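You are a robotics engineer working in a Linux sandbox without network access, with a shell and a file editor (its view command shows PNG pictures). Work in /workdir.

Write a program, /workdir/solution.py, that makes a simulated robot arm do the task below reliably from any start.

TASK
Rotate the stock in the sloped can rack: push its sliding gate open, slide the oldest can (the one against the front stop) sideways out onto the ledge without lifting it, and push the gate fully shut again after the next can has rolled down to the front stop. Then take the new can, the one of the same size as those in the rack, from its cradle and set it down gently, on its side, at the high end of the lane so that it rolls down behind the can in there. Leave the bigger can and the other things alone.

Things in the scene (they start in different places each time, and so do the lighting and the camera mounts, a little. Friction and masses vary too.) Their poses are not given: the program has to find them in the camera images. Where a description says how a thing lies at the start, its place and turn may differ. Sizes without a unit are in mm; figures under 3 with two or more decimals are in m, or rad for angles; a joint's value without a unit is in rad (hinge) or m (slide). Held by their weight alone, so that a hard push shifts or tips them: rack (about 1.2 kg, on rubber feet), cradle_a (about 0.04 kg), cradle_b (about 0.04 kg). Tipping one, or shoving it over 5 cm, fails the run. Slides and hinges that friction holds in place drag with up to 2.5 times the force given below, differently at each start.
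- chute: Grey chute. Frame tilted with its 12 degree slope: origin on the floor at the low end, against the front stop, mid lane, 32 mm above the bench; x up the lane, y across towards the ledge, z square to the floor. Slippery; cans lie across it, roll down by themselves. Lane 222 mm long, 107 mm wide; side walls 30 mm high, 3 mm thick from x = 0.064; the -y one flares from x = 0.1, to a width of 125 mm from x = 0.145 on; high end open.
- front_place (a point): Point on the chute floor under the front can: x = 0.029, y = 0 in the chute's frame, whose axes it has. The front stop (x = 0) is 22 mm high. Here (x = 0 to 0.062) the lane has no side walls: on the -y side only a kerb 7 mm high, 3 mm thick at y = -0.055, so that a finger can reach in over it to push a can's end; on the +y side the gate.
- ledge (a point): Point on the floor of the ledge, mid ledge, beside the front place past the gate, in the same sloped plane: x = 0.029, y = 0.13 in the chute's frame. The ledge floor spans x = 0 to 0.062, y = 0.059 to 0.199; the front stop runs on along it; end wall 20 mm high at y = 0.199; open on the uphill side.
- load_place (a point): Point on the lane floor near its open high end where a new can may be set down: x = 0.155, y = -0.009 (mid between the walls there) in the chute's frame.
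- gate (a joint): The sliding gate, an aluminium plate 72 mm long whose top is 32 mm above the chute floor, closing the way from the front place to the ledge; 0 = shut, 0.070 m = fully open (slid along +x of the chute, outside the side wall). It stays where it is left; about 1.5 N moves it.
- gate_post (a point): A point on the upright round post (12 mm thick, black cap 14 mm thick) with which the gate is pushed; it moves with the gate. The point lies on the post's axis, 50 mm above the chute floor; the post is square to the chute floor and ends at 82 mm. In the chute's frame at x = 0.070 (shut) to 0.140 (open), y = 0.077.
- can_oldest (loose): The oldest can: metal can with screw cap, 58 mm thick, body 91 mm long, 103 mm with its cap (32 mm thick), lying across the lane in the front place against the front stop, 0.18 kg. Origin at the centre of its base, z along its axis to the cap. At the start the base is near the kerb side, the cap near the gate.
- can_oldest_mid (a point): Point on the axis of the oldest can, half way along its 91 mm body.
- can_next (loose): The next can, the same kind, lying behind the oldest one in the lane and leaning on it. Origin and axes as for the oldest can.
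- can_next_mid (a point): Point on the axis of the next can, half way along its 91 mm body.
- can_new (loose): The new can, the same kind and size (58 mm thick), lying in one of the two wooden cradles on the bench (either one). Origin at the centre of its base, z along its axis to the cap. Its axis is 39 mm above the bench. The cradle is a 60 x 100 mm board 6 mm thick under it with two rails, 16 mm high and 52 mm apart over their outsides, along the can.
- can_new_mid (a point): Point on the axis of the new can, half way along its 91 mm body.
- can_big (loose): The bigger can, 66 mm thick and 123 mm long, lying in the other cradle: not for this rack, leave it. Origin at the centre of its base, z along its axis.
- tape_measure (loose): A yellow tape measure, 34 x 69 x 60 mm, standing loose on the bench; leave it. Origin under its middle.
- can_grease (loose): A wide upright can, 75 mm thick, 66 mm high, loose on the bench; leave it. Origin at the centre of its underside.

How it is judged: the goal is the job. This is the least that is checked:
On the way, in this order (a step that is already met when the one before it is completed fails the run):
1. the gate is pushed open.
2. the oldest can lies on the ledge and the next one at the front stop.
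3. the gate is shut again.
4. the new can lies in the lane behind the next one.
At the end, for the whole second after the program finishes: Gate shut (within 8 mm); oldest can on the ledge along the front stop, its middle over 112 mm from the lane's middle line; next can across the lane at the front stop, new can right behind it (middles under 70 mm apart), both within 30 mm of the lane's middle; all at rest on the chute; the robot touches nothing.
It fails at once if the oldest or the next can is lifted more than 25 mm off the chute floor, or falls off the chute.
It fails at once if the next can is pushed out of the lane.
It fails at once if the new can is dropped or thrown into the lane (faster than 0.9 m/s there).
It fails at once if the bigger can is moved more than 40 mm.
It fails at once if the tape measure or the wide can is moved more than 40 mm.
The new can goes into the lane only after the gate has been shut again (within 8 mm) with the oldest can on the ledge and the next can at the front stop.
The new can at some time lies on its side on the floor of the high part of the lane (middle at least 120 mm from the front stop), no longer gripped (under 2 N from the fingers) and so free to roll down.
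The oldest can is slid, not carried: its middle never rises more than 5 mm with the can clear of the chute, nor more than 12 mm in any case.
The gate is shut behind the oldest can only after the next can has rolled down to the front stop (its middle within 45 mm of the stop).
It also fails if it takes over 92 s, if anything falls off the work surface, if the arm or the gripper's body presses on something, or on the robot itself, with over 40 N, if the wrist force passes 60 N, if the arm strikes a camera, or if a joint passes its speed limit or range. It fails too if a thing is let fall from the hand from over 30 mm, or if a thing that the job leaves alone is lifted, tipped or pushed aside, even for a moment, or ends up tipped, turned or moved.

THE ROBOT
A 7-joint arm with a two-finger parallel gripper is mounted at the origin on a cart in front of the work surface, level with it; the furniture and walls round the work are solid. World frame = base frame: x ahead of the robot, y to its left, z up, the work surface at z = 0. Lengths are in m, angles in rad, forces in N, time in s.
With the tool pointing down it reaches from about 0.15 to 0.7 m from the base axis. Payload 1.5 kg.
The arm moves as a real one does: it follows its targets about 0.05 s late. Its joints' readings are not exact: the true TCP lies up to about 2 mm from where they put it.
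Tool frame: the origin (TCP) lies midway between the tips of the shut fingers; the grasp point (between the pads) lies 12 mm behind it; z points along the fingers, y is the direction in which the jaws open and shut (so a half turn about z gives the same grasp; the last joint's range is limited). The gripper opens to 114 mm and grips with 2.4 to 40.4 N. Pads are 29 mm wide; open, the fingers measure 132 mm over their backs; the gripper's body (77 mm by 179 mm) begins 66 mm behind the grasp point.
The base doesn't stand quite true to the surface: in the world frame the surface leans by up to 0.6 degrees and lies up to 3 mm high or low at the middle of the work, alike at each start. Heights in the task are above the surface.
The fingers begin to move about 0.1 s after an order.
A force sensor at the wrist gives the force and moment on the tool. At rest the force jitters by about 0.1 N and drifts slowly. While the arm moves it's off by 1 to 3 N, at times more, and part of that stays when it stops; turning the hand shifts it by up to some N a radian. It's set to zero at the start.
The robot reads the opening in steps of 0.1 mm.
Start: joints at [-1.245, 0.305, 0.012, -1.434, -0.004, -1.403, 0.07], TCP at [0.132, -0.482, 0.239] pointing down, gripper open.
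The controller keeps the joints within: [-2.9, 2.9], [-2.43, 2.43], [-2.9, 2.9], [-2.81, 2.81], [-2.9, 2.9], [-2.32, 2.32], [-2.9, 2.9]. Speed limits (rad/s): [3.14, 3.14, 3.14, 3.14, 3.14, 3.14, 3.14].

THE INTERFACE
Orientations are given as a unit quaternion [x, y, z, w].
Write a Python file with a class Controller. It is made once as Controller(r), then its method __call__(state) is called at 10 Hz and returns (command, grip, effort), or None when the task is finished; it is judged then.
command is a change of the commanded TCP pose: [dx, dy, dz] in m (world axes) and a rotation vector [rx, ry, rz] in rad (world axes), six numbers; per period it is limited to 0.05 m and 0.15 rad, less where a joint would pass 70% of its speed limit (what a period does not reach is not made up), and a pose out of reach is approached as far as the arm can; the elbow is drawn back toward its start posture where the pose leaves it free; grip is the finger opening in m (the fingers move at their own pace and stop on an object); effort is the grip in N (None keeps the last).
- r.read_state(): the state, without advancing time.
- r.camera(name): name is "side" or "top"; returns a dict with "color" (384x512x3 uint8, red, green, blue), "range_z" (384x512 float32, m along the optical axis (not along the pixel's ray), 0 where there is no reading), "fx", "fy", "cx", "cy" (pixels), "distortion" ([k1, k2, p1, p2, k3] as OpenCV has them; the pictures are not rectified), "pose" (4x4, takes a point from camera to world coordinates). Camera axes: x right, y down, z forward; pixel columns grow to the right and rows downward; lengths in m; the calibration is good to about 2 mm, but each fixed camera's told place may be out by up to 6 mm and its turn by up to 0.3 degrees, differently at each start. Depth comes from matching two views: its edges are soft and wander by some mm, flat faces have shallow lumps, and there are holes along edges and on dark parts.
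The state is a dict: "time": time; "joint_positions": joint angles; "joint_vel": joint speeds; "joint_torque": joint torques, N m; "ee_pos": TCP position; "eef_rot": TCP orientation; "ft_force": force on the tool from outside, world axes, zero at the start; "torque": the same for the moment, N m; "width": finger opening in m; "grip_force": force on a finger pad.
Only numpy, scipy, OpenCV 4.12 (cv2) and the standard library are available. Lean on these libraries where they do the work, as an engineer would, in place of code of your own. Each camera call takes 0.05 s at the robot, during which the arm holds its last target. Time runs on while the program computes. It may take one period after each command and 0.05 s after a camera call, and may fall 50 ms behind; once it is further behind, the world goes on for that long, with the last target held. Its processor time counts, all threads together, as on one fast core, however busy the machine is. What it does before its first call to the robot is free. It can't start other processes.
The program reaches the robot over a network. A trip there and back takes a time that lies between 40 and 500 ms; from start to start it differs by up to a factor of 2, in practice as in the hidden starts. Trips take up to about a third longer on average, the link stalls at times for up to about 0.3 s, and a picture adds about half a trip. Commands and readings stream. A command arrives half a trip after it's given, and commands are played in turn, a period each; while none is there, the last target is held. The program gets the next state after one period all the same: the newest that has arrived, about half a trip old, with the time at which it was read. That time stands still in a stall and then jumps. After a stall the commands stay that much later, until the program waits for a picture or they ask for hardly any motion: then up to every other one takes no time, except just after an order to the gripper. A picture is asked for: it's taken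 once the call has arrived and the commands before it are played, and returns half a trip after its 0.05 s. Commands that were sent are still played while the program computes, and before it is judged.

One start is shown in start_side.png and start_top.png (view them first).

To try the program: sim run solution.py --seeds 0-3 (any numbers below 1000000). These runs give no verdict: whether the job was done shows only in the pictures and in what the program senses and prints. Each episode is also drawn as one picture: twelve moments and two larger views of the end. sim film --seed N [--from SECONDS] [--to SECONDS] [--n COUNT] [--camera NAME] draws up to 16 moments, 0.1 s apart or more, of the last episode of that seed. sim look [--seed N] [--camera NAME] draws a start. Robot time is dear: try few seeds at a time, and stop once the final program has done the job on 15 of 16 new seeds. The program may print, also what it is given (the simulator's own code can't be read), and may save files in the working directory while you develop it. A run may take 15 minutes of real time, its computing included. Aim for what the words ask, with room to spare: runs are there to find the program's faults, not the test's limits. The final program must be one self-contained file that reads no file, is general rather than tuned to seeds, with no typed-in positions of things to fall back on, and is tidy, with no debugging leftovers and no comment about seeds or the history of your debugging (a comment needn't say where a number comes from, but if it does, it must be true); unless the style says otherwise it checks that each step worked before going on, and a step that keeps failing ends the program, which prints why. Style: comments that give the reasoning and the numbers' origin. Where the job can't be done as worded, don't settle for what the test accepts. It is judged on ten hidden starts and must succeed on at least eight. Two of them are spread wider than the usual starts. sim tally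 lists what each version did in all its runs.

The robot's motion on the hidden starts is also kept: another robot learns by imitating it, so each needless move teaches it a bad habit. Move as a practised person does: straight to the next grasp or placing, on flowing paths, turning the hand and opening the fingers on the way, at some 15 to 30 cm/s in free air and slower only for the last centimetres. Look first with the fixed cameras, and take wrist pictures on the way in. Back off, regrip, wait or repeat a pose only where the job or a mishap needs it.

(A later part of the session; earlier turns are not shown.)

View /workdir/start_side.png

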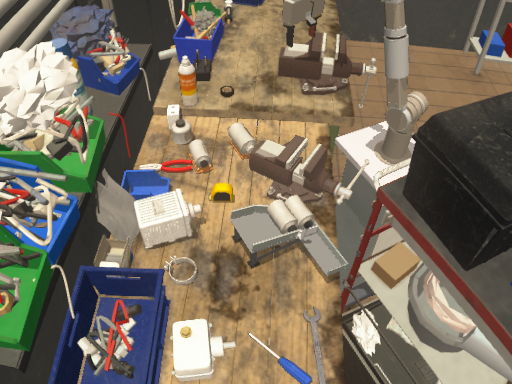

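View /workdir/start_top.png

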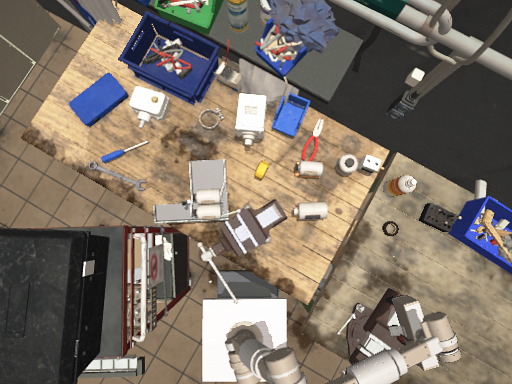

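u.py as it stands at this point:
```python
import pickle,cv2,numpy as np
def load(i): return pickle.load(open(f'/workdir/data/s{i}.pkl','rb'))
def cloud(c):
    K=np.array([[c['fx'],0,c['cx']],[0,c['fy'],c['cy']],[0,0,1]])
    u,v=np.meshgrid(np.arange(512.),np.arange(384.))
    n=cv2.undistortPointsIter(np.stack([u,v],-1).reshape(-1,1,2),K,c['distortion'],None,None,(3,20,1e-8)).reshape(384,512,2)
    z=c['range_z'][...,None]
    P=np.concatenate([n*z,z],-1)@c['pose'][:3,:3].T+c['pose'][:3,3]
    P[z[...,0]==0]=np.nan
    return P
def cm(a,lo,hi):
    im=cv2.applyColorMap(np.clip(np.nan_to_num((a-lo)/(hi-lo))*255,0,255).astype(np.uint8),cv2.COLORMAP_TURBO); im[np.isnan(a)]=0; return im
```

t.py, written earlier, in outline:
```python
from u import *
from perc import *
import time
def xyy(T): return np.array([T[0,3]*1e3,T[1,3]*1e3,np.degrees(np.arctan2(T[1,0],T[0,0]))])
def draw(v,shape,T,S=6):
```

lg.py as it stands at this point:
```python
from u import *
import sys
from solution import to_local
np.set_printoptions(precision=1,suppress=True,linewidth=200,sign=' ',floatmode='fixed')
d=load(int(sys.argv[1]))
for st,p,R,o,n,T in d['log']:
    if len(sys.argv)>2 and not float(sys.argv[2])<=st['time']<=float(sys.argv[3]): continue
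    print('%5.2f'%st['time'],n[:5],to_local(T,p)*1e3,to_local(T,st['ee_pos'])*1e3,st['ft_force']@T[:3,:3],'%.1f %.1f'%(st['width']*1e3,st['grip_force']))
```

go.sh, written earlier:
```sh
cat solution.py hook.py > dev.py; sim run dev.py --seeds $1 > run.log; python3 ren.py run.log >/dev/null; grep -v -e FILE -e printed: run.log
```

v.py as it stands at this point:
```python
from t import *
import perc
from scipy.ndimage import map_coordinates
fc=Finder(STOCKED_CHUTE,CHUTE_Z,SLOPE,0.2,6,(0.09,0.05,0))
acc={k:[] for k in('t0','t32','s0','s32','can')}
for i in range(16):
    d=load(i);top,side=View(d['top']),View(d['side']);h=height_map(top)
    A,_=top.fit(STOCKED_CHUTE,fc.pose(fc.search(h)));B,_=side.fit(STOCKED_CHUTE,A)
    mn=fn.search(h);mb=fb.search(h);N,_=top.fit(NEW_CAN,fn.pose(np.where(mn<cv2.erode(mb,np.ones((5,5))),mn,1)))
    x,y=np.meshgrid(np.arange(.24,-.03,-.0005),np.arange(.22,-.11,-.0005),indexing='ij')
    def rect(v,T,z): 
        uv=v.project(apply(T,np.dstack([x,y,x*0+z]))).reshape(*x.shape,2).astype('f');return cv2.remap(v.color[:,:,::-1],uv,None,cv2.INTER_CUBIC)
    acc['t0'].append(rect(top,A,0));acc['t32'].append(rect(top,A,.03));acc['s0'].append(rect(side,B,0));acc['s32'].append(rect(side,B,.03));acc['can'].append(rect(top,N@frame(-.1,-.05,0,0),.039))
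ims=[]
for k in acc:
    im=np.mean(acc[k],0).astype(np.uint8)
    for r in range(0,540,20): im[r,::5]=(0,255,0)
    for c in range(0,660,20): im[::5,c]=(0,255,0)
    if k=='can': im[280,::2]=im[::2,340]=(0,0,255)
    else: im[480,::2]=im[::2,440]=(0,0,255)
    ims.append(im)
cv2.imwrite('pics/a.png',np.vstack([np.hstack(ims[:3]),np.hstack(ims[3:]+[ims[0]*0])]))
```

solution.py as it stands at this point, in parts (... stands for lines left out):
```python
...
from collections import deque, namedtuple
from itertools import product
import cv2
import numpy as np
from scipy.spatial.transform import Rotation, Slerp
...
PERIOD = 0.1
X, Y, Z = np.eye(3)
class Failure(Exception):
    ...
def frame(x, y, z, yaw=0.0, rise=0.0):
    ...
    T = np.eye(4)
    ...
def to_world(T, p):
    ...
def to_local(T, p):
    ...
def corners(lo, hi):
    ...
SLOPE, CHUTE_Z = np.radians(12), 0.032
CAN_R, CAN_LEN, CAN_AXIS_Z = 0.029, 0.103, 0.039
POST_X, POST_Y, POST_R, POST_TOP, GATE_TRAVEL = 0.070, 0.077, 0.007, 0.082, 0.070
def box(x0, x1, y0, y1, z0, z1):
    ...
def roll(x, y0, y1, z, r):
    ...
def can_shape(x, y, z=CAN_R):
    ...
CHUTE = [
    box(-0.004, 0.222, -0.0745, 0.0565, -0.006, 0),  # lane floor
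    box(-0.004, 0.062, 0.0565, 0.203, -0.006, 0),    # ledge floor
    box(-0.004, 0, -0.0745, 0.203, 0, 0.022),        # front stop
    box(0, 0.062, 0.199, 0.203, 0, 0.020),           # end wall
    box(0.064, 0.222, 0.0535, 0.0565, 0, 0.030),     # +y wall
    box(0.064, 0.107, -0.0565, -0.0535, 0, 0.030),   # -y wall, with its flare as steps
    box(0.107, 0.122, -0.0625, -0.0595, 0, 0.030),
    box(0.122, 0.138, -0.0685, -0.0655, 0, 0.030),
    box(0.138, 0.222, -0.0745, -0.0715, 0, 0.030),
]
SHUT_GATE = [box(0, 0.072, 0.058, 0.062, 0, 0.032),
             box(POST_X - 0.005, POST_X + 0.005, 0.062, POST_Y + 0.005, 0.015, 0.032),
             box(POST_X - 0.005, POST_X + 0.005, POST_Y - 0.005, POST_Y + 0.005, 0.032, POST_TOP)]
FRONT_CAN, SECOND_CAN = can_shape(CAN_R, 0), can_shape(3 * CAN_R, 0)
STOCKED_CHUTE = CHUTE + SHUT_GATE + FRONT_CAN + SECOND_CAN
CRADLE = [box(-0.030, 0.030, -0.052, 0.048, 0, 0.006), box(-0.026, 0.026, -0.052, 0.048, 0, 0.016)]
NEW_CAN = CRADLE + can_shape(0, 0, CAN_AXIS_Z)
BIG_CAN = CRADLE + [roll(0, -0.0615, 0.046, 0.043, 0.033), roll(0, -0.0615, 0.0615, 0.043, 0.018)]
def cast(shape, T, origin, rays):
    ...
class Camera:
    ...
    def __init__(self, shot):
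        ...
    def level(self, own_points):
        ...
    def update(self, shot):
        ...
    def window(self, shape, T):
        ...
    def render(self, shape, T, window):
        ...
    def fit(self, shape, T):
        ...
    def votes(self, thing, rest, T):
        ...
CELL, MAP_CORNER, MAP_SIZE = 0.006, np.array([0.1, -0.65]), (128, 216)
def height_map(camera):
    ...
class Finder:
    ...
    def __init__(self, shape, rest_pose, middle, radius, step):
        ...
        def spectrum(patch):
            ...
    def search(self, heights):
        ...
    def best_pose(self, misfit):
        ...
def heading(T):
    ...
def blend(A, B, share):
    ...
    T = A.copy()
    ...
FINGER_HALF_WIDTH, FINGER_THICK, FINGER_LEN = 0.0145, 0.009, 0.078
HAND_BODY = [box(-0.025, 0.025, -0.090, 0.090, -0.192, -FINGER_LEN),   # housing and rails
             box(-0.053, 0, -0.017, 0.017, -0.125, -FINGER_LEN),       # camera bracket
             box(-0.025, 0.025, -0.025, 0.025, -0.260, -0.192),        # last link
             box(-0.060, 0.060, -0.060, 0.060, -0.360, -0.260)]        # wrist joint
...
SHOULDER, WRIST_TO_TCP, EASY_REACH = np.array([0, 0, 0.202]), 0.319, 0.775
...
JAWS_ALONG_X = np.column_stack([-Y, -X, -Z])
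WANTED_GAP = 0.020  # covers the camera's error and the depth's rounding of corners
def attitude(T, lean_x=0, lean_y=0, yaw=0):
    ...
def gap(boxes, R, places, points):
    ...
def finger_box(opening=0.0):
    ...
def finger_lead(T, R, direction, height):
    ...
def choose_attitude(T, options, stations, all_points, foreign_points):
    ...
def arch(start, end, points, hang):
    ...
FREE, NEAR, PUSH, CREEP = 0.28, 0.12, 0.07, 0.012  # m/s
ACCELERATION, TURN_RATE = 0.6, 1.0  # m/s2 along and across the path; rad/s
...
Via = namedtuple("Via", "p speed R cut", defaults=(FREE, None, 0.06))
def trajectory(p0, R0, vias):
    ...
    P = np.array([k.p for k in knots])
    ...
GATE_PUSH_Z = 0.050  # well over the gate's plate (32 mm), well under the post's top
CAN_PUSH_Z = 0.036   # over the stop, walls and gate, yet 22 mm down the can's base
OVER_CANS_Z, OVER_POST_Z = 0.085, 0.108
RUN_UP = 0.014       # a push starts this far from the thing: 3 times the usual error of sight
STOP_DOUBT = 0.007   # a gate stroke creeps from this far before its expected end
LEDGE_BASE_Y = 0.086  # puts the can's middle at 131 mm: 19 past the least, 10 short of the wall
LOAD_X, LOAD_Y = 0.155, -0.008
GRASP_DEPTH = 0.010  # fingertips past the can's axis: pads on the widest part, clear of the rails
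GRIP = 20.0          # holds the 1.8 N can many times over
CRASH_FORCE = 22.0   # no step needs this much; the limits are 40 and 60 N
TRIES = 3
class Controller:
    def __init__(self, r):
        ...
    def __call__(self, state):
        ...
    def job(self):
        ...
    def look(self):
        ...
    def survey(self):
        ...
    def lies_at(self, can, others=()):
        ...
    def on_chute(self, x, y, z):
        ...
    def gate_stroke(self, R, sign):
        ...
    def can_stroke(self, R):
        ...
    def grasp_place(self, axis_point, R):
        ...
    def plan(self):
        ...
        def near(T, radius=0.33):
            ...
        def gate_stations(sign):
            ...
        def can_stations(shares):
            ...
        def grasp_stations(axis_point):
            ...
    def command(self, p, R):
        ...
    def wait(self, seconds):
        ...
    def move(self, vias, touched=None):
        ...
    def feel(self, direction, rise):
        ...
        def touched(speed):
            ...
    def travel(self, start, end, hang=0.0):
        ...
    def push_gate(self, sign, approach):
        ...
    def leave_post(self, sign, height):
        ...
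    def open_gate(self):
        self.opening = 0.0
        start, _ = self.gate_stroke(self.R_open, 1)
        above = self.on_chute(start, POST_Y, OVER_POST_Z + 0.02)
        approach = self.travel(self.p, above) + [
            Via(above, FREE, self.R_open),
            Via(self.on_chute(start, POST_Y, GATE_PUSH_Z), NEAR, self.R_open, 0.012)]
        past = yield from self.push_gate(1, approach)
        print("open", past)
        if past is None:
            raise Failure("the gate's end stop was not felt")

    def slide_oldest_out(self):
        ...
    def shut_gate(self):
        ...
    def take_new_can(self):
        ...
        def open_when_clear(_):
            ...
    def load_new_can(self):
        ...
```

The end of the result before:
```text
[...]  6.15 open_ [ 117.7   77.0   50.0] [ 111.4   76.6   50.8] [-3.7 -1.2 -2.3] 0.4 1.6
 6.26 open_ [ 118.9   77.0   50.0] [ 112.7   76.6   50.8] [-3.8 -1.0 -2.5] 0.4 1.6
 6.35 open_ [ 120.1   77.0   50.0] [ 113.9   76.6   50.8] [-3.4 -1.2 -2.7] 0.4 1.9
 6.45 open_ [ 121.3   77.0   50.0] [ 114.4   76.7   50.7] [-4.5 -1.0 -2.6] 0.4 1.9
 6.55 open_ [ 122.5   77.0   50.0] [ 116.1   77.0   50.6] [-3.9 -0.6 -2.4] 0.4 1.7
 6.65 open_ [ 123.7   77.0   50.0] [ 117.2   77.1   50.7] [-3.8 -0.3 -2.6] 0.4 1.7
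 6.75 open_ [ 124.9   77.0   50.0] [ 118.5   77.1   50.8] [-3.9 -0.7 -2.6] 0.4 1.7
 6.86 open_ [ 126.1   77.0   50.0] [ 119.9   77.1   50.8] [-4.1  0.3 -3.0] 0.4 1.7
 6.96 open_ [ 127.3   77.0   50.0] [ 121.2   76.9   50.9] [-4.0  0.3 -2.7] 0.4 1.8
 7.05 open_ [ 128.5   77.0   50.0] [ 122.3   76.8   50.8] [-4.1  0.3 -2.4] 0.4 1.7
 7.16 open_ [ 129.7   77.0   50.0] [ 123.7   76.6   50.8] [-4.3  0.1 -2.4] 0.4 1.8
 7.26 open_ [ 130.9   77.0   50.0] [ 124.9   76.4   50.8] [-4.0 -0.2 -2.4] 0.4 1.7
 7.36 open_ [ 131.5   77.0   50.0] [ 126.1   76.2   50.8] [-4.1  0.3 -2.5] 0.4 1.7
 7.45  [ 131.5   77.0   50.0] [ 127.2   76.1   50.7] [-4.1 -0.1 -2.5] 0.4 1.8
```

```bash
cd /workdir; sim film --seed 5 --from 4.5 --to 8 --n 6 --camera side
```

View /workdir/pics/film_18_5.png

```text
picture: /workdir/pics/part_0_5.png
```

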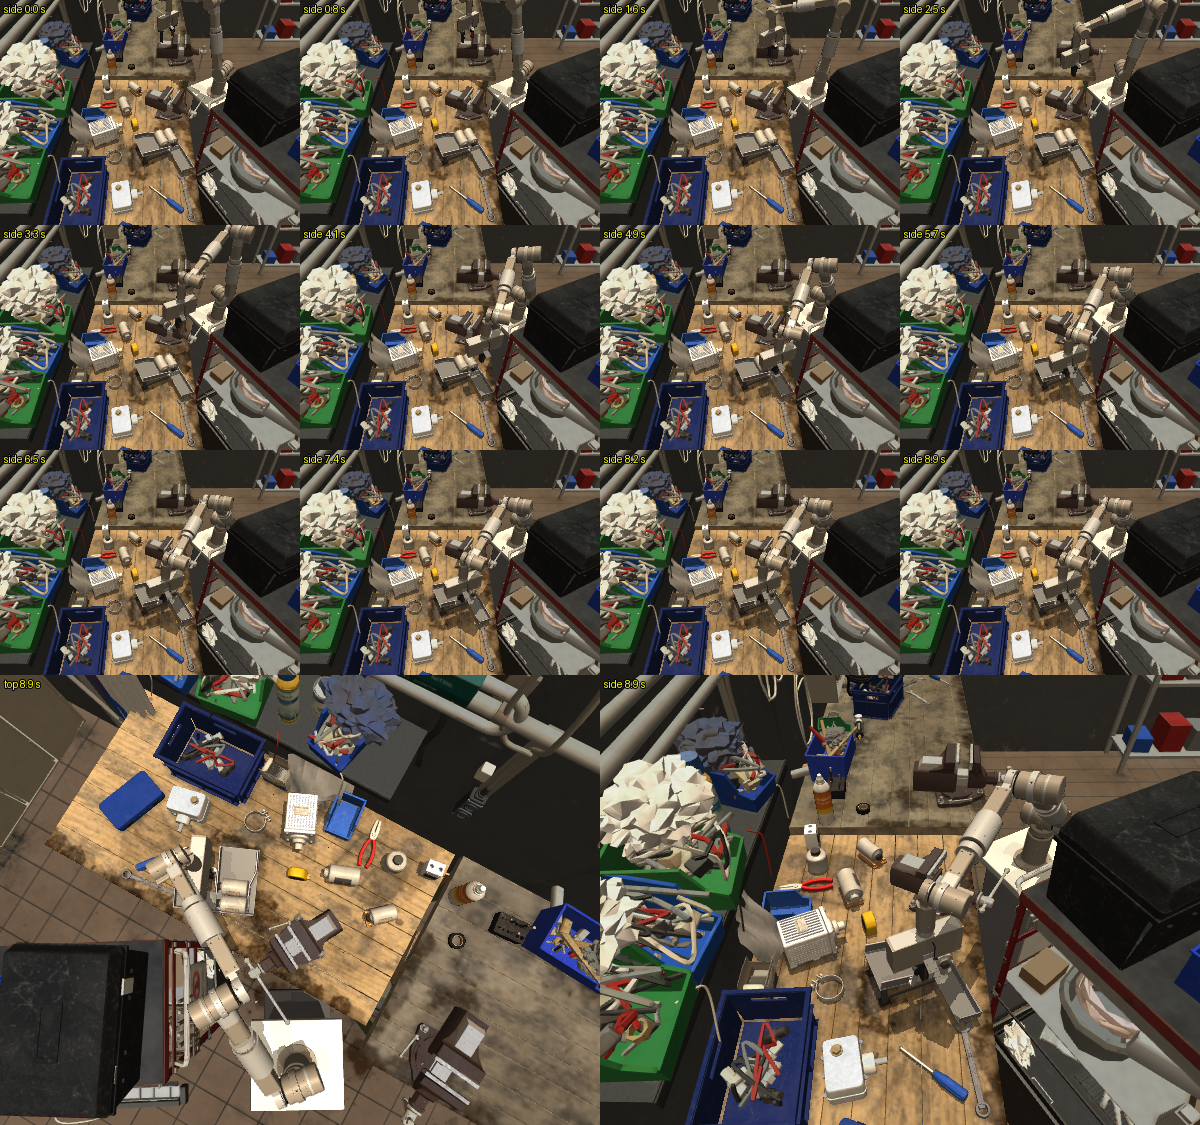

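View /workdir/pics/part_0_5.png

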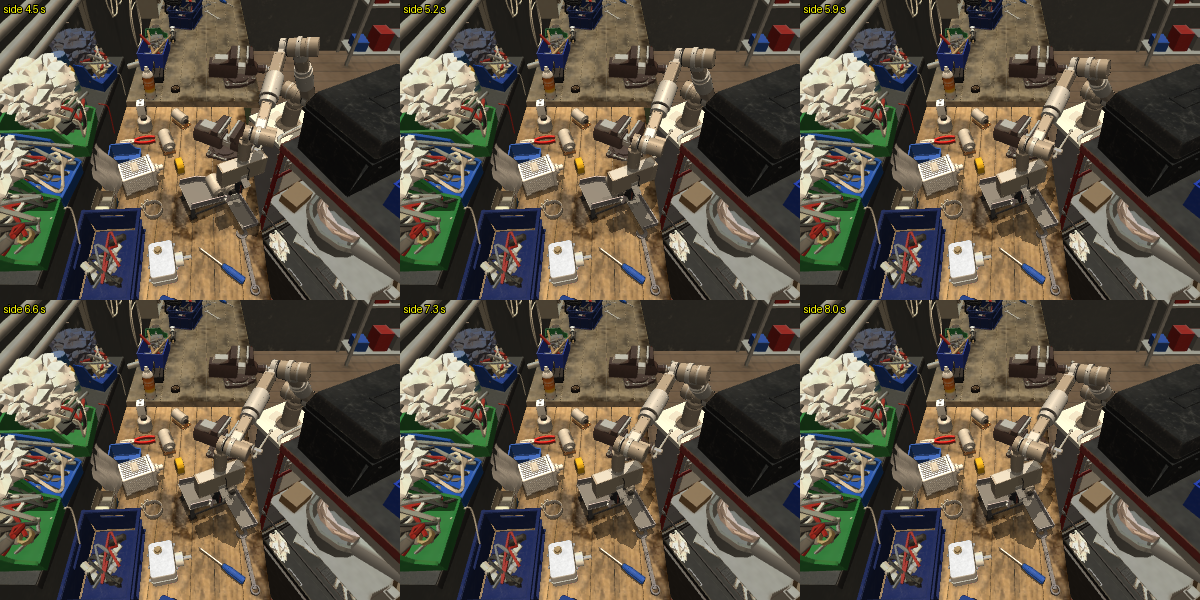

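```bash
cd /workdir; python3 - <<'E'
s=open('solution.py').read()
s=s.replace('''        if past is None:
            raise Failure("the gate's end stop was not felt")
''','')
open('solution.py','w').write(s)
E
cat > an.py <<'E'
from u import *
import solution as S,sys
from t import pad
np.set_printoptions(precision=1,suppress=True,linewidth=200)
rows=[]
for i in map(int,sys.argv[1:]):
    d=load(i);T0=d['log'][0][5];cams={};base={};ims=[];out=[]
    for n,shot in d['shots']:
        if n in cams: cams[n].update(shot)
        else: cams[n]=S.Camera(shot)
        c=cams[n];T,e=c.fit(S.CHUTE+S.FRONT_CAN+(S.SECOND_CAN+S.SHUT_GATE if n not in base else S.can_shape(.029,.137)),T0)
        base.setdefault(n,T);D=np.linalg.inv(base[n])@T
        out.append('%s%s'%(n[0],np.array([D[0,3]*1e3,D[1,3]*1e3,np.degrees(S.heading(D))])))
        x,y=np.meshgrid(np.arange(.24,-.03,-.001),np.arange(.22,-.11,-.001),indexing='ij')
        own=S.to_local(c.pose,S.to_world(base[n],np.dstack([x,y,x*0+.029]))).reshape(-1,3)
        uv=cv2.projectPoints(own,np.zeros(3),np.zeros(3),c.K,c.distortion)[0].reshape(*x.shape,2).astype('f')
        im=cv2.remap(shot['color'][:,:,::-1],uv,None,cv2.INTER_CUBIC);im[240,::3]=im[18,::3]=im[::3,220]=im[::3,21]=(0,0,255);cv2.putText(im,str(i),(5,20),0,.7,(0,255,0),2);ims.append(im)
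    print(i,*out[2:]);ims=ims[:1]+ims[2:][-5:];rows.append(pad(np.hstack(ims),270,1980))
cv2.imwrite('pics/a.png',np.vstack(rows))
E
bash go.sh 5; python3 lg.py 5 4.5 40; python3 an.py 5
```

View /workdir/pics/a.png

```text
seed 5: ran (28.35 s, 0.07 s of it while the program computed)
  peaks (forces smoothed over 0.04 s; joint_speed as a share of its limit): {'wrist_N': 6.63, 'joint_speed': 0.55}
    open None
    ledge False front False second False
    shut 0.0017913999965887134
    width 0.058242
    load True -0.0005412948214378237
    ledge True front True second True
    Stock rotated.
seed 5 drawn, picture: /workdir/pics/film_19_5.png
1 run
 4.56 open_ [ 44.0  77.0  50.1] [ 33.2  75.6  72.7] [-0.0  0.2 -0.0] 0.4 0.0
 4.66 open_ [ 51.0  77.0  50.0] [ 32.5  75.3  60.7] [ 0.6 -0.0 -1.3] 0.4 0.0
 4.76 open_ [ 57.9  77.0  50.0] [ 32.8  75.0  52.2] [-0.6  1.0 -0.8] 0.4 0.0
 4.86 open_ [ 64.9  77.0  50.0] [ 40.0  75.6  49.6] [-0.6  0.7  0.3] 0.4 0.0
 4.96 open_ [ 71.8  77.0  50.0] [ 45.2  75.6  50.1] [-3.9  0.3 -0.3] 0.4 1.9
 5.05 open_ [ 78.8  77.0  50.0] [ 49.6  75.9  50.0] [-5.1 -1.0  0.6] 0.4 2.1
 5.15 open_ [ 85.8  77.0  50.0] [ 59.7  75.9  50.1] [-2.4  0.0 -0.6] 0.4 1.8
 5.25 open_ [ 92.7  77.0  50.0] [ 66.7  76.0  50.1] [-3.9 -0.9 -0.6] 0.4 1.8
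 5.36 open_ [ 99.7  77.0  50.0] [ 75.1  76.0  50.1] [-3.8 -0.3 -2.0] 0.4 1.7
 5.44 open_ [ 106.6   77.0   50.0] [ 81.1  76.1  50.1] [-4.1 -1.1 -2.7] 0.4 1.7
 5.55 open_ [ 110.6   77.0   50.0] [ 88.8  76.1  50.1] [-3.4 -1.1 -2.9] 0.4 1.6
 5.66 open_ [ 111.8   77.0   50.0] [ 96.3  76.2  50.1] [-4.4 -1.5 -2.6] 0.4 1.6
 5.75 open_ [ 113.0   77.0   50.0] [ 102.7   76.2   50.1] [-3.4 -0.5 -1.6] 0.4 1.7
 5.86 open_ [ 114.2   77.0   50.0] [ 107.6   76.3   50.3] [-3.2 -1.5 -1.3] 0.4 1.6
 5.96 open_ [ 115.4   77.0   50.0] [ 109.0   76.5   50.5] [-3.7 -1.4 -1.8] 0.4 1.6
 6.06 open_ [ 116.5   77.0   50.0] [ 110.2   76.6   50.7] [-3.3 -1.4 -2.3] 0.4 1.6
 6.15 open_ [ 117.7   77.0   50.0] [ 111.4   76.6   50.8] [-3.7 -1.2 -2.3] 0.4 1.6
 6.26 open_ [ 118.9   77.0   50.0] [ 112.7   76.6   50.8] [-3.8 -1.0 -2.5] 0.4 1.6
 6.35 open_ [ 120.1   77.0   50.0] [ 113.9   76.6   50.8] [-3.4 -1.2 -2.7] 0.4 1.9
 6.45 open_ [ 121.3   77.0   50.0] [ 114.4   76.7   50.7] [-4.5 -1.0 -2.6] 0.4 1.9
 6.55 open_ [ 122.5   77.0   50.0] [ 116.1   77.0   50.6] [-3.9 -0.6 -2.4] 0.4 1.7
 6.65 open_ [ 123.7   77.0   50.0] [ 117.2   77.1   50.7] [-3.8 -0.3 -2.6] 0.4 1.7
 6.75 open_ [ 124.9   77.0   50.0] [ 118.5   77.1   50.8] [-3.9 -0.7 -2.6] 0.4 1.7
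 6.86 open_ [ 126.1   77.0   50.0] [ 119.9   77.1   50.8] [-4.1  0.3 -3.0] 0.4 1.7
 6.96 open_ [ 127.3   77.0   50.0] [ 121.2   76.9   50.9] [-4.0  0.3 -2.7] 0.4 1.8
 7.05 open_ [ 128.5   77.0   50.0] [ 122.3   76.8   50.8] [-4.1  0.3 -2.4] 0.4 1.7
 7.16 open_ [ 129.7   77.0   50.0] [ 123.7   76.6   50.8] [-4.3  0.1 -2.4] 0.4 1.8
 7.26 open_ [ 130.9   77.0   50.0] [ 124.9   76.4   50.8] [-4.0 -0.2 -2.4] 0.4 1.7
 7.36 open_ [ 131.5   77.0   50.0] [ 126.1   76.2   50.8] [-4.1  0.3 -2.5] 0.4 1.7
 7.45 slide [ 128.7   77.0   50.7] [ 127.2   76.1   50.7] [-4.1 -0.1 -2.5] 0.4 1.8
 7.55 slide [ 121.9   77.0   53.2] [ 128.5   76.0   50.7] [-4.4  0.1 -2.5] 0.4 1.7
 7.65 slide [ 119.5   77.0   59.3] [ 129.3   75.9   50.7] [-3.7  0.2 -2.2] 0.4 1.8
 7.76 slide [ 119.5   77.0   70.6] [ 129.3   75.9   50.3] [-1.4  0.2  1.3] 0.4 1.2
 7.85 slide [ 118.0   74.3   80.2] [ 127.2   75.9   51.7] [ 1.3  0.1 -1.3] 0.4 0.0
 7.96 slide [ 114.3   67.8   85.0] [ 121.2   74.2   58.5] [ 0.3  0.0 -1.2] 0.4 0.0
 8.05 slide [ 107.6   56.3   86.3] [ 119.0   74.4   67.6] [ 1.4  0.5 -0.5] 0.4 0.0
 8.10 slide [ 97.9  39.5  87.4] [ 116.5   73.5   73.4] [-0.0 -0.1 -0.6] 0.4 0.0
 8.25 slide [ 85.4  17.7  88.8] [ 113.0   69.7   86.7] [ 0.9  1.3  0.8] 0.4 0.0
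 8.36 slide [71.5 -6.3 90.3] [ 105.3   58.5   88.5] [ 1.1  0.6  0.1] 0.4 0.0
 8.46 slide [ 57.9 -29.9  91.8] [ 96.3  42.6  89.3] [ 0.8  1.0 -0.4] 0.4 0.0
 8.56 slide [ 46.6 -49.4  93.1] [ 84.6  21.2  90.8] [ 1.4  2.3 -0.9] 0.4 0.0
 8.66 slide [ 38.4 -63.8  92.8] [69.9 -3.9 93.0] [ 0.9  0.4 -0.4] 0.4 0.0
 8.76 slide [ 33.1 -73.0  87.9] [ 56.3 -27.9  94.9] [ 1.8 -0.3  0.5] 0.4 0.0
 8.85 slide [ 30.0 -78.3  78.8] [ 46.4 -46.9  96.2] [ 0.5  0.0 -0.3] 0.4 0.0
 8.95 slide [ 29.0 -80.0  67.1] [ 38.6 -64.2  96.1] [ 0.9 -0.3  0.5] 0.4 0.0
 9.06 slide [ 29.0 -80.0  55.2] [ 32.3 -74.4  91.6] [-0.6 -0.5  0.8] 0.4 0.0
 9.16 slide [ 29.0 -79.9  43.9] [ 29.2 -78.9  83.8] [-0.8 -0.7  1.8] 0.4 0.0
 9.24 slide [ 29.0 -76.5  37.7] [ 29.3 -80.6  74.4] [ 0.5 -0.5  0.9] 0.4 0.0
 9.28 slide [ 29.0 -70.0  36.0] [ 28.2 -81.1  69.0] [-1.0 -0.7  0.4] 0.4 0.0
 9.46 slide [ 29.0 -63.0  36.0] [ 27.2 -80.4  46.6] [-0.0  0.5 -1.1] 0.4 0.0
 9.56 slide [ 29.0 -56.1  36.0] [ 27.1 -78.8  39.0] [ 1.5 -0.2 -0.4] 0.4 0.0
 9.66 slide [ 29.0 -49.2  36.0] [ 24.2 -73.5  35.5] [ 0.2 -0.7 -0.1] 0.4 0.0
 9.76 slide [ 29.0 -42.2  36.0] [ 25.6 -65.8  35.8] [ 0.9 -0.2  0.5] 0.4 0.0
 9.86 slide [ 29.0 -35.3  36.0] [ 26.1 -58.8  36.2] [ 0.2 -0.2  0.1] 0.4 0.1
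 9.95 slide [ 29.0 -28.4  36.0] [ 26.5 -51.8  36.5] [-0.4 -0.1 -0.3] 0.4 0.1
10.04 slide [ 29.0 -21.4  36.0] [ 26.4 -45.3  36.7] [ 0.1 -0.6  0.7] 0.4 0.1
10.15 slide [ 29.0 -14.5  36.0] [ 26.5 -37.4  36.7] [ 0.4 -0.5  0.1] 0.4 0.1
10.25 slide [29.0 -7.6 36.0] [ 26.5 -30.1  36.8] [ 0.0 -1.2 -0.7] 0.4 0.1
10.36 slide [29.0 -0.6 36.0] [ 26.4 -22.1  36.8] [-0.1 -0.2 -0.0] 0.4 0.1
10.45 slide [ 29.0   6.3  36.0] [ 26.4 -15.8  36.6] [-0.3  0.1  0.0] 0.4 0.1
10.55 slide [ 29.0  13.2  36.0] [26.3 -9.1 36.5] [ 0.0 -0.3 -0.2] 0.4 0.1
10.66 slide [ 29.0  20.2  36.0] [26.5 -1.8 36.8] [-0.1 -0.1 -0.4] 0.4 0.1
10.76 slide [ 29.0  27.1  36.0] [ 26.8   5.1  37.0] [ 0.5  0.4 -0.6] 0.4 0.1
10.85 slide [ 29.0  34.0  36.0] [ 26.9  11.1  36.9] [ 0.0 -0.3 -0.2] 0.4 0.1
10.96 slide [ 29.0  41.0  36.0] [ 27.3  17.8  36.7] [ 0.2 -0.0  0.4] 0.4 0.1
11.06 slide [ 29.0  47.9  36.0] [ 27.4  24.9  36.7] [ 0.8  0.0  0.0] 0.4 0.1
11.16 slide [ 29.0  54.8  36.0] [ 27.4  33.0  36.7] [ 1.0 -0.0 -0.1] 0.4 0.1
11.26 slide [ 29.0  61.8  36.0] [ 26.8  40.8  36.9] [-0.3  0.2 -0.2] 0.4 0.1
11.35 slide [ 29.0  68.6  36.0] [ 25.9  47.6  36.9] [-0.7  0.3  0.6] 0.4 0.2
11.45 slide [ 29.0  71.6  36.0] [ 25.4  55.4  36.9] [-0.5 -0.2  0.4] 0.4 0.1
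11.56 shut_ [ 29.0  71.4  38.8] [ 25.3  63.2  37.1] [ 0.1 -0.3 -0.1] 0.4 0.1
11.66 shut_ [ 29.0  71.1  47.2] [ 25.6  69.5  37.0] [ 0.3  0.1  0.4] 0.4 0.1
11.75 shut_ [ 29.0  70.5  61.2] [ 25.3  72.1  36.9] [-0.5 -0.6 -0.2] 0.4 0.3
11.86 shut_ [ 29.0  69.7  79.6] [ 25.7  71.2  37.7] [ 0.4 -0.4 -0.5] 0.4 0.0
11.96 shut_ [ 31.9  69.3  94.0] [ 25.2  68.8  43.7] [ 0.0  0.0 -0.8] 0.4 0.0
12.06 shut_ [  38.9   69.4  103.3] [ 27.2  67.0  58.2] [ 0.7  1.1 -0.9] 0.4 0.0
12.16 shut_ [  50.4   69.9  108.8] [ 28.1  66.2  77.3] [ 0.1 -0.5  1.4] 0.4 0.0
12.26 shut_ [  67.8   70.9  110.8] [ 29.8  68.2  93.2] [ 0.0 -0.2  1.0] 0.4 0.0
12.35 shut_ [  90.9   72.3  112.4] [  35.3   69.4  102.8] [ 0.3  0.5 -0.4] 0.4 0.0
12.45 shut_ [ 116.9   73.8  114.2] [  47.2   70.4  112.1] [ 0.0 -0.1 -0.1] 0.4 0.0
12.56 shut_ [ 138.0   75.1  115.7] [  64.9   71.4  115.8] [-1.8 -0.6 -0.5] 0.4 0.0
12.66 shut_ [ 153.5   76.0  116.7] [  88.3   71.9  117.5] [-0.1 -1.2 -0.7] 0.4 0.0
12.75 shut_ [ 163.3   76.6  114.0] [ 113.1   72.6  119.0] [ 1.6  0.1 -0.2] 0.4 0.0
12.86 shut_ [ 168.6   76.9  107.1] [ 136.4   73.9  120.2] [ 1.6  0.4 -0.5] 0.4 0.0
12.95 shut_ [ 170.0   77.0   95.9] [ 150.3   75.0  121.0] [-0.3 -1.1  0.1] 0.4 0.0
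13.05 shut_ [ 170.0   77.0   84.4] [ 161.2   75.2  119.1] [-0.7 -0.4  0.6] 0.4 0.0
13.15 shut_ [ 170.0   77.0   72.8] [ 167.4   74.9  112.5] [-0.6  0.3  0.3] 0.4 0.0
13.25 shut_ [ 170.0   77.0   61.2] [ 170.1   74.9  101.7] [-0.1  0.8 -0.4] 0.4 0.0
13.36 shut_ [ 170.0   77.0   52.8] [ 169.9   76.2   88.7] [-0.0  0.6 -0.2] 0.4 0.0
13.45 shut_ [ 170.0   77.0   50.0] [ 168.8   77.0   76.7] [ 0.6  0.5  0.2] 0.4 0.0
13.55 shut_ [ 167.0   77.0   50.0] [ 168.1   77.6   64.3] [ 0.3 -0.4  1.2] 0.4 0.1
14.01 shut_ [ 160.2   77.0   50.0] [ 167.6   76.2   50.3] [ 0.8  0.4  1.0] 0.4 0.0
14.12 shut_ [ 153.2   77.0   50.0] [ 167.0   75.3   46.3] [ 2.6  1.0  1.8] 0.4 1.5
14.22 shut_ [ 146.3   77.0   50.0] [ 161.3   75.2   46.5] [ 3.0  1.7 -0.6] 0.4 1.6
14.31 shut_ [ 139.3   77.0   50.0] [ 154.8   75.4   46.5] [ 3.8  1.5 -1.4] 0.4 1.7
14.42 shut_ [ 132.4   77.0   50.0] [ 147.2   75.5   46.5] [ 4.3  1.2 -1.4] 0.4 1.6
14.51 shut_ [ 125.4   77.0   50.0] [ 140.9   75.6   46.5] [ 3.6  1.4 -1.5] 0.4 1.7
14.61 shut_ [ 118.5   77.0   50.0] [ 133.5   75.8   46.6] [ 3.9  1.5 -2.1] 0.4 1.7
14.72 shut_ [ 111.6   77.0   50.0] [ 124.5   75.5   47.2] [ 3.7  1.8 -2.6] 0.4 1.6
14.82 shut_ [ 104.6   77.0   50.0] [ 117.2   74.9   48.4] [ 3.5  0.2 -2.8] 0.4 1.7
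14.92 shut_ [ 97.7  77.0  50.0] [ 110.0   74.7   49.4] [ 4.0  0.3 -3.3] 0.4 1.7
15.02 shut_ [ 93.0  77.0  50.0] [ 103.0   74.7   50.0] [ 4.0  1.2 -2.7] 0.4 1.7
15.11 shut_ [ 91.7  77.0  50.0] [ 96.8  74.7  50.5] [ 1.2  0.3 -2.9] 0.4 3.9
15.21 shut_ [ 90.5  77.0  50.0] [ 93.1  74.3  51.3] [ 3.4 -0.4 -2.5] 0.4 2.0
15.26 shut_ [ 89.3  77.0  50.0] [ 91.0  74.3  51.6] [ 2.4 -0.5 -0.7] 0.4 1.7
15.41 shut_ [ 88.1  77.0  50.0] [ 90.8  74.3  51.7] [ 4.8 -0.2 -1.6] 0.4 2.3
15.52 shut_ [ 86.9  77.0  50.0] [ 90.7  74.3  51.7] [ 5.6  0.4 -1.3] 0.4 2.8
15.62 shut_ [ 85.7  77.0  50.0] [ 89.5  74.1  51.9] [ 5.2  0.4 -0.5] 0.4 2.6
15.72 shut_ [ 84.5  77.0  50.0] [ 88.7  74.0  52.1] [ 5.7  0.2 -0.4] 0.4 2.7
15.82 shut_ [ 83.4  77.0  50.0] [ 87.8  74.0  52.3] [ 5.9  0.0  0.0] 0.4 2.8
15.91 shut_ [ 82.2  77.0  50.0] [ 86.9  73.9  52.4] [ 5.6  0.1  0.4] 0.4 2.9
16.02 shut_ [ 81.0  77.0  50.0] [ 86.0  73.8  52.6] [ 6.1 -0.0  0.7] 0.4 2.9
16.12 shut_ [ 79.8  77.0  50.0] [ 85.1  73.7  52.8] [ 6.3 -0.0  1.0] 0.4 3.0
16.22 take_ [ 82.6  77.0  50.7] [ 84.2  73.7  53.0] [ 6.6 -0.1  0.9] 0.4 3.1
16.32 take_ [ 89.3  77.0  53.2] [ 83.3  73.6  53.2] [ 6.7 -0.1  1.3] 0.4 3.1
16.42 take_ [ 91.8  77.0  59.0] [ 82.7  73.6  53.4] [ 6.0 -0.3 -1.4] 0.4 2.7
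16.52 take_ [ 91.8  77.0  70.2] [ 81.3  74.3  55.4] [ 1.8 -1.6 -1.0] 0.4 0.7
16.62 take_ [ 91.8  76.7  86.3] [ 81.6  77.4  59.9] [-0.5 -0.3 -0.1] 0.4 0.0
16.72 take_ [ 91.7  72.5  99.1] [ 84.2  78.9  64.8] [ 0.6  0.6 -1.0] 0.4 0.0
16.82 take_ [  91.7   63.9  107.6] [ 84.0  76.5  77.5] [-0.6 -0.3  0.2] 0.4 0.0
16.92 take_ [  91.6   49.8  112.4] [ 86.3  75.0  93.7] [ 0.5 -0.8  0.0] 0.4 0.0
17.01 take_ [  91.4   29.6  115.7] [  87.3   72.1  105.2] [ 1.3  2.1  1.4] 0.4 0.0
17.12 take_ [  91.2    3.9  119.8] [  88.8   58.9  113.2] [ 0.6  0.0 -0.2] 8.3 0.0
17.22 take_ [ 91.0 -23.2 124.2] [  88.3   39.5  116.3] [ 1.2 -0.2 -0.9] 19.2 0.0
17.32 take_ [ 90.7 -50.3 128.6] [  88.4   15.2  119.9] [-0.4 -0.8  2.2] 30.4 0.0
17.41 take_ [ 90.5 -77.4 132.9] [ 88.9 -10.1 124.0] [ 0.3  1.1  1.0] 40.7 0.0
17.51 take_ [  90.3 -104.6  137.3] [ 89.1 -38.0 128.5] [ 0.3 -0.7  0.8] 52.0 0.0
17.62 take_ [  90.1 -131.7  141.7] [ 89.3 -67.8 133.3] [-0.1 -0.5  0.4] 64.3 0.0
17.72 take_ [  89.9 -158.8  146.1] [ 89.5 -95.0 137.7] [ 0.7 -0.3 -1.0] 75.6 0.0
17.81 take_ [  89.6 -185.9  150.4] [  89.3 -120.1  141.8] [-0.9  0.1 -0.8] 85.1 0.0
17.92 take_ [  89.4 -212.9  154.7] [  89.1 -149.6  146.5] [ 1.2 -0.9 -1.1] 87.7 0.0
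18.02 take_ [  88.9 -236.2  157.1] [  88.9 -176.8  150.9] [ 1.2  0.7  1.0] 87.9 0.0
18.11 take_ [  87.5 -257.4  154.7] [  88.6 -201.8  154.8] [ 1.4  0.9  0.4] 88.0 0.0
18.21 take_ [  85.3 -281.9  149.3] [  87.3 -229.2  157.6] [-0.2 -1.3  0.6] 88.0 0.0
18.32 take_ [  82.9 -308.6  143.3] [  86.8 -252.7  157.9] [-0.8  0.3  0.2] 88.0 0.0
18.41 take_ [  80.4 -335.2  137.0] [  85.5 -271.3  156.7] [ 0.3  0.2  1.2] 88.0 0.0
18.52 take_ [  77.8 -361.6  129.8] [  83.7 -297.9  151.5] [ 1.5 -1.5 -1.4] 88.0 0.0
18.60 take_ [  75.0 -387.7  121.9] [  81.6 -321.3  146.6] [ 1.3  0.2 -0.6] 88.0 0.0
18.71 take_ [  72.0 -413.6  113.2] [  78.5 -350.9  139.2] [ 1.3  0.7 -0.8] 88.0 0.0
18.82 take_ [  69.0 -439.2  103.8] [  73.9 -379.8  130.2] [ 0.8  1.0 -0.2] 88.0 0.0
18.92 take_ [  65.9 -464.5   94.5] [  69.7 -406.0  121.1] [-0.8  0.5 -0.2] 88.0 0.0
19.00 take_ [  63.4 -485.6   86.7] [  67.0 -427.4  113.6] [-0.0  1.0 -0.9] 88.0 0.0
19.12 take_ [  60.8 -500.3   77.5] [  63.4 -456.9  102.7] [-0.1  0.5 -1.0] 88.0 0.0
19.22 take_ [  58.3 -508.3   67.5] [  60.4 -481.6   94.4] [ 1.0 -0.9 -0.2] 88.0 0.0
19.32 take_ [  55.9 -512.7   56.9] [  58.7 -500.1   85.8] [ 0.5 -1.3 -0.2] 88.0 0.0
19.40 take_ [  53.4 -514.4   45.5] [  56.4 -509.1   77.5] [-0.6 -1.0  1.0] 88.0 0.0
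19.52 take_ [  50.9 -514.5   34.0] [  55.5 -514.3   65.2] [ 0.2 -0.2 -0.6] 88.0 0.0
19.61 take_ [  48.5 -514.5   22.5] [  55.3 -516.6   53.5] [ 1.1  0.2 -0.4] 88.0 0.0
19.71 take_ [  46.0 -514.5   11.0] [  51.1 -515.8   41.1] [-0.3  0.8 -0.4] 88.0 0.0
19.82 take_ [  43.6 -514.5   -0.5] [  47.9 -515.0   27.9] [ 0.6  0.5 -0.3] 88.0 0.0
19.92 take_ [  41.8 -514.5   -9.0] [  45.2 -514.9   16.0] [ 0.9 -0.4 -0.4] 88.0 0.0
20.02 take_ [  41.2 -514.5  -11.8] [  42.6 -515.0    4.4] [ 0.5 -0.6  0.4] 88.0 0.0
20.12 take_ [  41.2 -514.5  -11.8] [  40.2 -515.0   -5.5] [-0.3 -0.8  0.3] 88.0 0.0
20.22 take_ [  41.2 -514.5  -11.8] [  39.2 -515.2  -10.7] [ 0.0 -0.2 -0.2] 88.0 0.0
20.32 take_ [  41.2 -514.5  -11.8] [  39.2 -515.5  -11.4] [ 0.1 -0.2  0.3] 88.0 0.0
20.40 take_ [  41.2 -514.5  -11.8] [  39.2 -515.5  -11.5] [ 0.1 -0.2 -0.0] 88.0 0.0
20.50 take_ [  41.2 -514.5  -11.8] [  39.2 -515.6  -11.6] [ 0.3 -0.1  0.0] 81.8 0.0
20.62 take_ [  41.2 -514.5  -11.8] [  39.0 -515.5  -11.7] [ 0.3 -0.2 -0.0] 69.4 0.0
20.72 load_ [  41.8 -514.5   -8.9] [  39.1 -515.3  -11.9] [ 0.2 -1.1  0.3] 58.2 17.6
20.82 load_ [  43.7 -514.5   -0.2] [  39.0 -515.3  -11.9] [ 0.5 -0.5  0.5] 58.0 19.8
20.91 load_ [  46.7 -514.5   14.3] [  38.2 -515.0  -11.7] [ 1.0 -0.9 -0.2] 58.0 19.8
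21.01 load_ [  51.2 -513.8   34.6] [  35.2 -513.4   -7.8] [-0.0 -0.3 -2.3] 58.0 19.8
21.11 load_ [  57.2 -508.3   58.3] [  36.7 -513.2    4.7] [ 0.0  0.6 -0.9] 58.0 19.8
21.21 load_ [  62.7 -499.3   76.8] [  44.0 -514.4   22.7] [ 1.2 -0.5 -1.3] 58.0 19.8
21.32 load_ [  67.8 -486.9   89.9] [  49.0 -512.4   47.3] [ 2.2  0.9 -1.1] 58.0 19.8
21.41 load_ [  72.6 -470.3   98.6] [  55.0 -507.0   67.4] [ 1.1 -0.1 -0.1] 58.0 19.8
21.51 load_ [  78.2 -448.5  106.1] [  60.4 -496.4   83.5] [-1.0 -0.9 -1.8] 58.0 19.8
21.62 load_ [  84.6 -423.0  115.0] [  66.3 -479.7   95.2] [-1.2 -0.4 -0.7] 58.0 19.8
21.72 load_ [  91.1 -397.4  123.8] [  72.2 -460.0  104.3] [-0.5 -1.1 -1.3] 58.0 19.8
21.82 load_ [  97.4 -372.7  132.3] [  79.1 -435.7  112.9] [ 2.0  0.4 -1.5] 58.0 19.8
21.92 load_ [ 102.4 -352.9  138.9] [  86.1 -409.1  121.9] [ 0.5 -0.1 -1.3] 58.0 19.8
22.01 load_ [ 106.1 -334.7  141.0] [  92.0 -384.9  129.8] [-0.1 -1.2 -1.1] 58.0 19.8
22.11 load_ [ 109.9 -312.7  140.2] [  97.2 -359.4  136.7] [ 1.1  3.1 -2.5] 58.0 19.8
22.22 load_ [ 114.3 -285.9  138.2] [ 101.4 -340.4  141.7] [ 1.3  0.2 -1.1] 58.0 19.8
22.31 load_ [ 118.7 -258.5  135.6] [ 105.4 -324.5  142.6] [-0.3  0.1 -1.9] 58.0 19.8
22.42 load_ [ 123.1 -231.1  133.1] [ 109.2 -301.7  141.0] [ 0.4 -1.0 -0.8] 58.0 19.8
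22.52 load_ [ 127.5 -203.7  130.5] [ 114.2 -271.2  138.3] [-0.1 -1.4 -2.6] 58.0 19.8
22.61 load_ [ 131.9 -176.3  127.9] [ 117.8 -242.6  136.9] [-0.8 -0.0 -1.3] 58.0 19.8
22.72 load_ [ 136.2 -148.9  125.3] [ 122.4 -213.7  136.1] [-0.5  0.1 -0.2] 58.0 19.8
22.81 load_ [ 140.6 -121.6  122.7] [ 124.3 -189.6  133.0] [-0.4 -0.1 -2.1] 58.0 19.8
22.91 load_ [145.0 -94.2 120.2] [ 128.5 -162.9  130.3] [-1.3  0.3 -1.2] 58.0 19.8
23.01 load_ [149.2 -68.0 117.7] [ 132.9 -135.8  127.8] [ 0.8  0.3 -3.0] 58.0 19.8
23.11 load_ [152.5 -47.3 115.7] [ 137.5 -108.5  125.2] [ 0.3 -0.6 -2.7] 58.0 19.8
23.22 load_ [154.7 -31.7 112.6] [140.4 -81.8 123.0] [-2.6 -1.6 -0.6] 58.0 19.8
23.31 load_ [155.2 -18.8 104.2] [145.3 -61.8 120.8] [-2.3  0.1 -2.0] 58.0 19.8
23.42 load_ [155.1 -10.7  92.9] [147.6 -39.2 118.3] [ 0.7  0.3 -1.2] 58.0 19.8
23.52 load_ [155.0  -8.0  81.4] [149.6 -25.0 113.3] [-0.8  0.7 -0.4] 58.0 19.8
23.61 load_ [155.0  -8.0  69.4] [150.4 -14.0 103.5] [-1.9 -0.2 -1.7] 58.0 19.8
23.72 load_ [155.0  -8.0  57.5] [151.5  -6.3  90.4] [-2.2  1.0 -2.4] 58.0 19.8
23.82 load_ [155.0  -8.0  45.5] [154.0  -6.9  78.9] [-0.4  0.0 -2.7] 58.0 19.8
23.92 load_ [155.0  -8.0  33.8] [153.7  -8.3  65.8] [-0.8  0.4 -1.6] 58.0 19.8
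24.01 load_ [155.0  -8.0  26.5] [153.5  -9.2  54.2] [-0.9 -0.7 -1.0] 58.0 19.8
24.11 load_ [155.0  -8.0  24.4] [153.5  -9.9  41.9] [ 0.0 -1.4 -1.5] 58.0 19.8
24.22 load_ [155.0  -8.0  23.2] [152.9 -10.6  30.5] [-1.4 -0.6 -2.2] 58.0 19.8
24.32 load_ [155.0  -8.0  22.0] [152.6 -10.2  25.4] [-0.8  0.3 -2.3] 58.0 19.8
24.42 load_ [155.0  -8.0  20.9] [153.5 -10.1  24.5] [ 0.0  0.1 -1.7] 58.0 19.8
24.51 load_ [155.0  -8.0  19.7] [153.8 -10.4  23.8] [-0.4 -0.1 -1.9] 58.0 19.8
24.60 load_ [155.0  -8.0  18.5] [153.7 -10.4  22.7] [-0.4 -0.3 -1.8] 58.0 19.8
24.71 load_ [155.0  -8.0  17.3] [153.3  -9.7  21.3] [-0.3  0.0 -1.7] 58.0 19.8
24.82 load_ [155.0  -8.0  16.1] [153.0  -9.2  20.0] [ 0.0 -0.3 -1.7] 58.0 19.8
24.91 load_ [155.0  -8.0  14.9] [152.9  -9.0  18.8] [-0.1 -0.1 -1.9] 58.0 19.8
25.01 load_ [155.0  -8.0  14.9] [153.2  -8.8  18.5] [-0.4 -0.3  1.8] 58.0 19.8
25.12 load_ [155.0  -8.0  14.9] [153.7  -8.2  18.4] [-0.1 -0.7  5.7] 58.0 19.8
25.22 load_ [155.0  -8.0  14.9] [153.9  -7.3  18.4] [ 0.1 -1.0  5.9] 58.0 19.8
25.32 load_ [155.0  -8.0  17.7] [152.4  -6.6  16.4] [-0.1 -0.5 -0.8] 64.3 0.4
25.42 load_ [155.0  -8.0  25.9] [151.9  -6.8  15.5] [-0.2 -0.1  0.1] 70.9 0.2
25.52 load_ [155.0  -8.0  37.4] [151.5  -7.0  15.5] [ 0.0  0.2 -0.0] 71.9 0.1
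25.62 load_ [155.0  -8.0  48.9] [148.6  -8.4  16.5] [-0.5  0.0 -1.0] 72.0 0.2
25.72 load_ [155.0  -8.0  60.4] [148.1  -9.9  25.5] [ 0.6  0.3 -0.5] 72.0 0.2
25.82 load_ [155.0  -8.0  73.1] [151.0 -10.2  39.8] [ 0.2 -0.1 -0.1] 72.0 0.0
25.91 load_ [155.0  -8.0  90.9] [152.5 -10.7  52.4] [-0.3 -0.2 -0.1] 72.0 0.0
26.02 load_ [155.0  -8.0 110.1] [153.1 -11.2  66.2] [ 0.4 -0.2 -0.1] 72.0 0.0
26.12 load_ [155.0  -8.0 123.9] [153.0 -12.1  81.1] [-0.1 -0.1  0.3] 72.0 0.0
26.21 load_ [155.0  -8.0 132.1] [153.8 -12.8  98.4] [-0.6 -0.2  0.5] 72.0 0.0
26.31 load_ [155.0  -8.0 134.9] [154.8 -12.9 116.8] [ 0.6  0.2  0.7] 72.0 0.0
26.41 load_ [155.0  -8.0 134.9] [154.6 -12.2 128.9] [ 0.7 -0.3 -0.1] 72.0 0.0
26.52 load_ [155.0  -8.0 134.9] [153.8 -10.6 135.0] [ 0.5  0.3  0.2] 72.0 0.0
26.61 load_ [155.0  -8.0 134.9] [152.8  -9.3 135.8] [ 0.3  0.3 -0.1] 72.0 0.0
26.72  [155.0  -8.0 134.9] [152.1  -7.7 135.9] [ 0.3 -0.3  0.0] 72.0 0.0
5 t[12.3  3.2 -1.5] s[12.9  1.9 -1.3] t[-1.2  2.3 -0.6] s[-0.4 -0.6  0.3]
```

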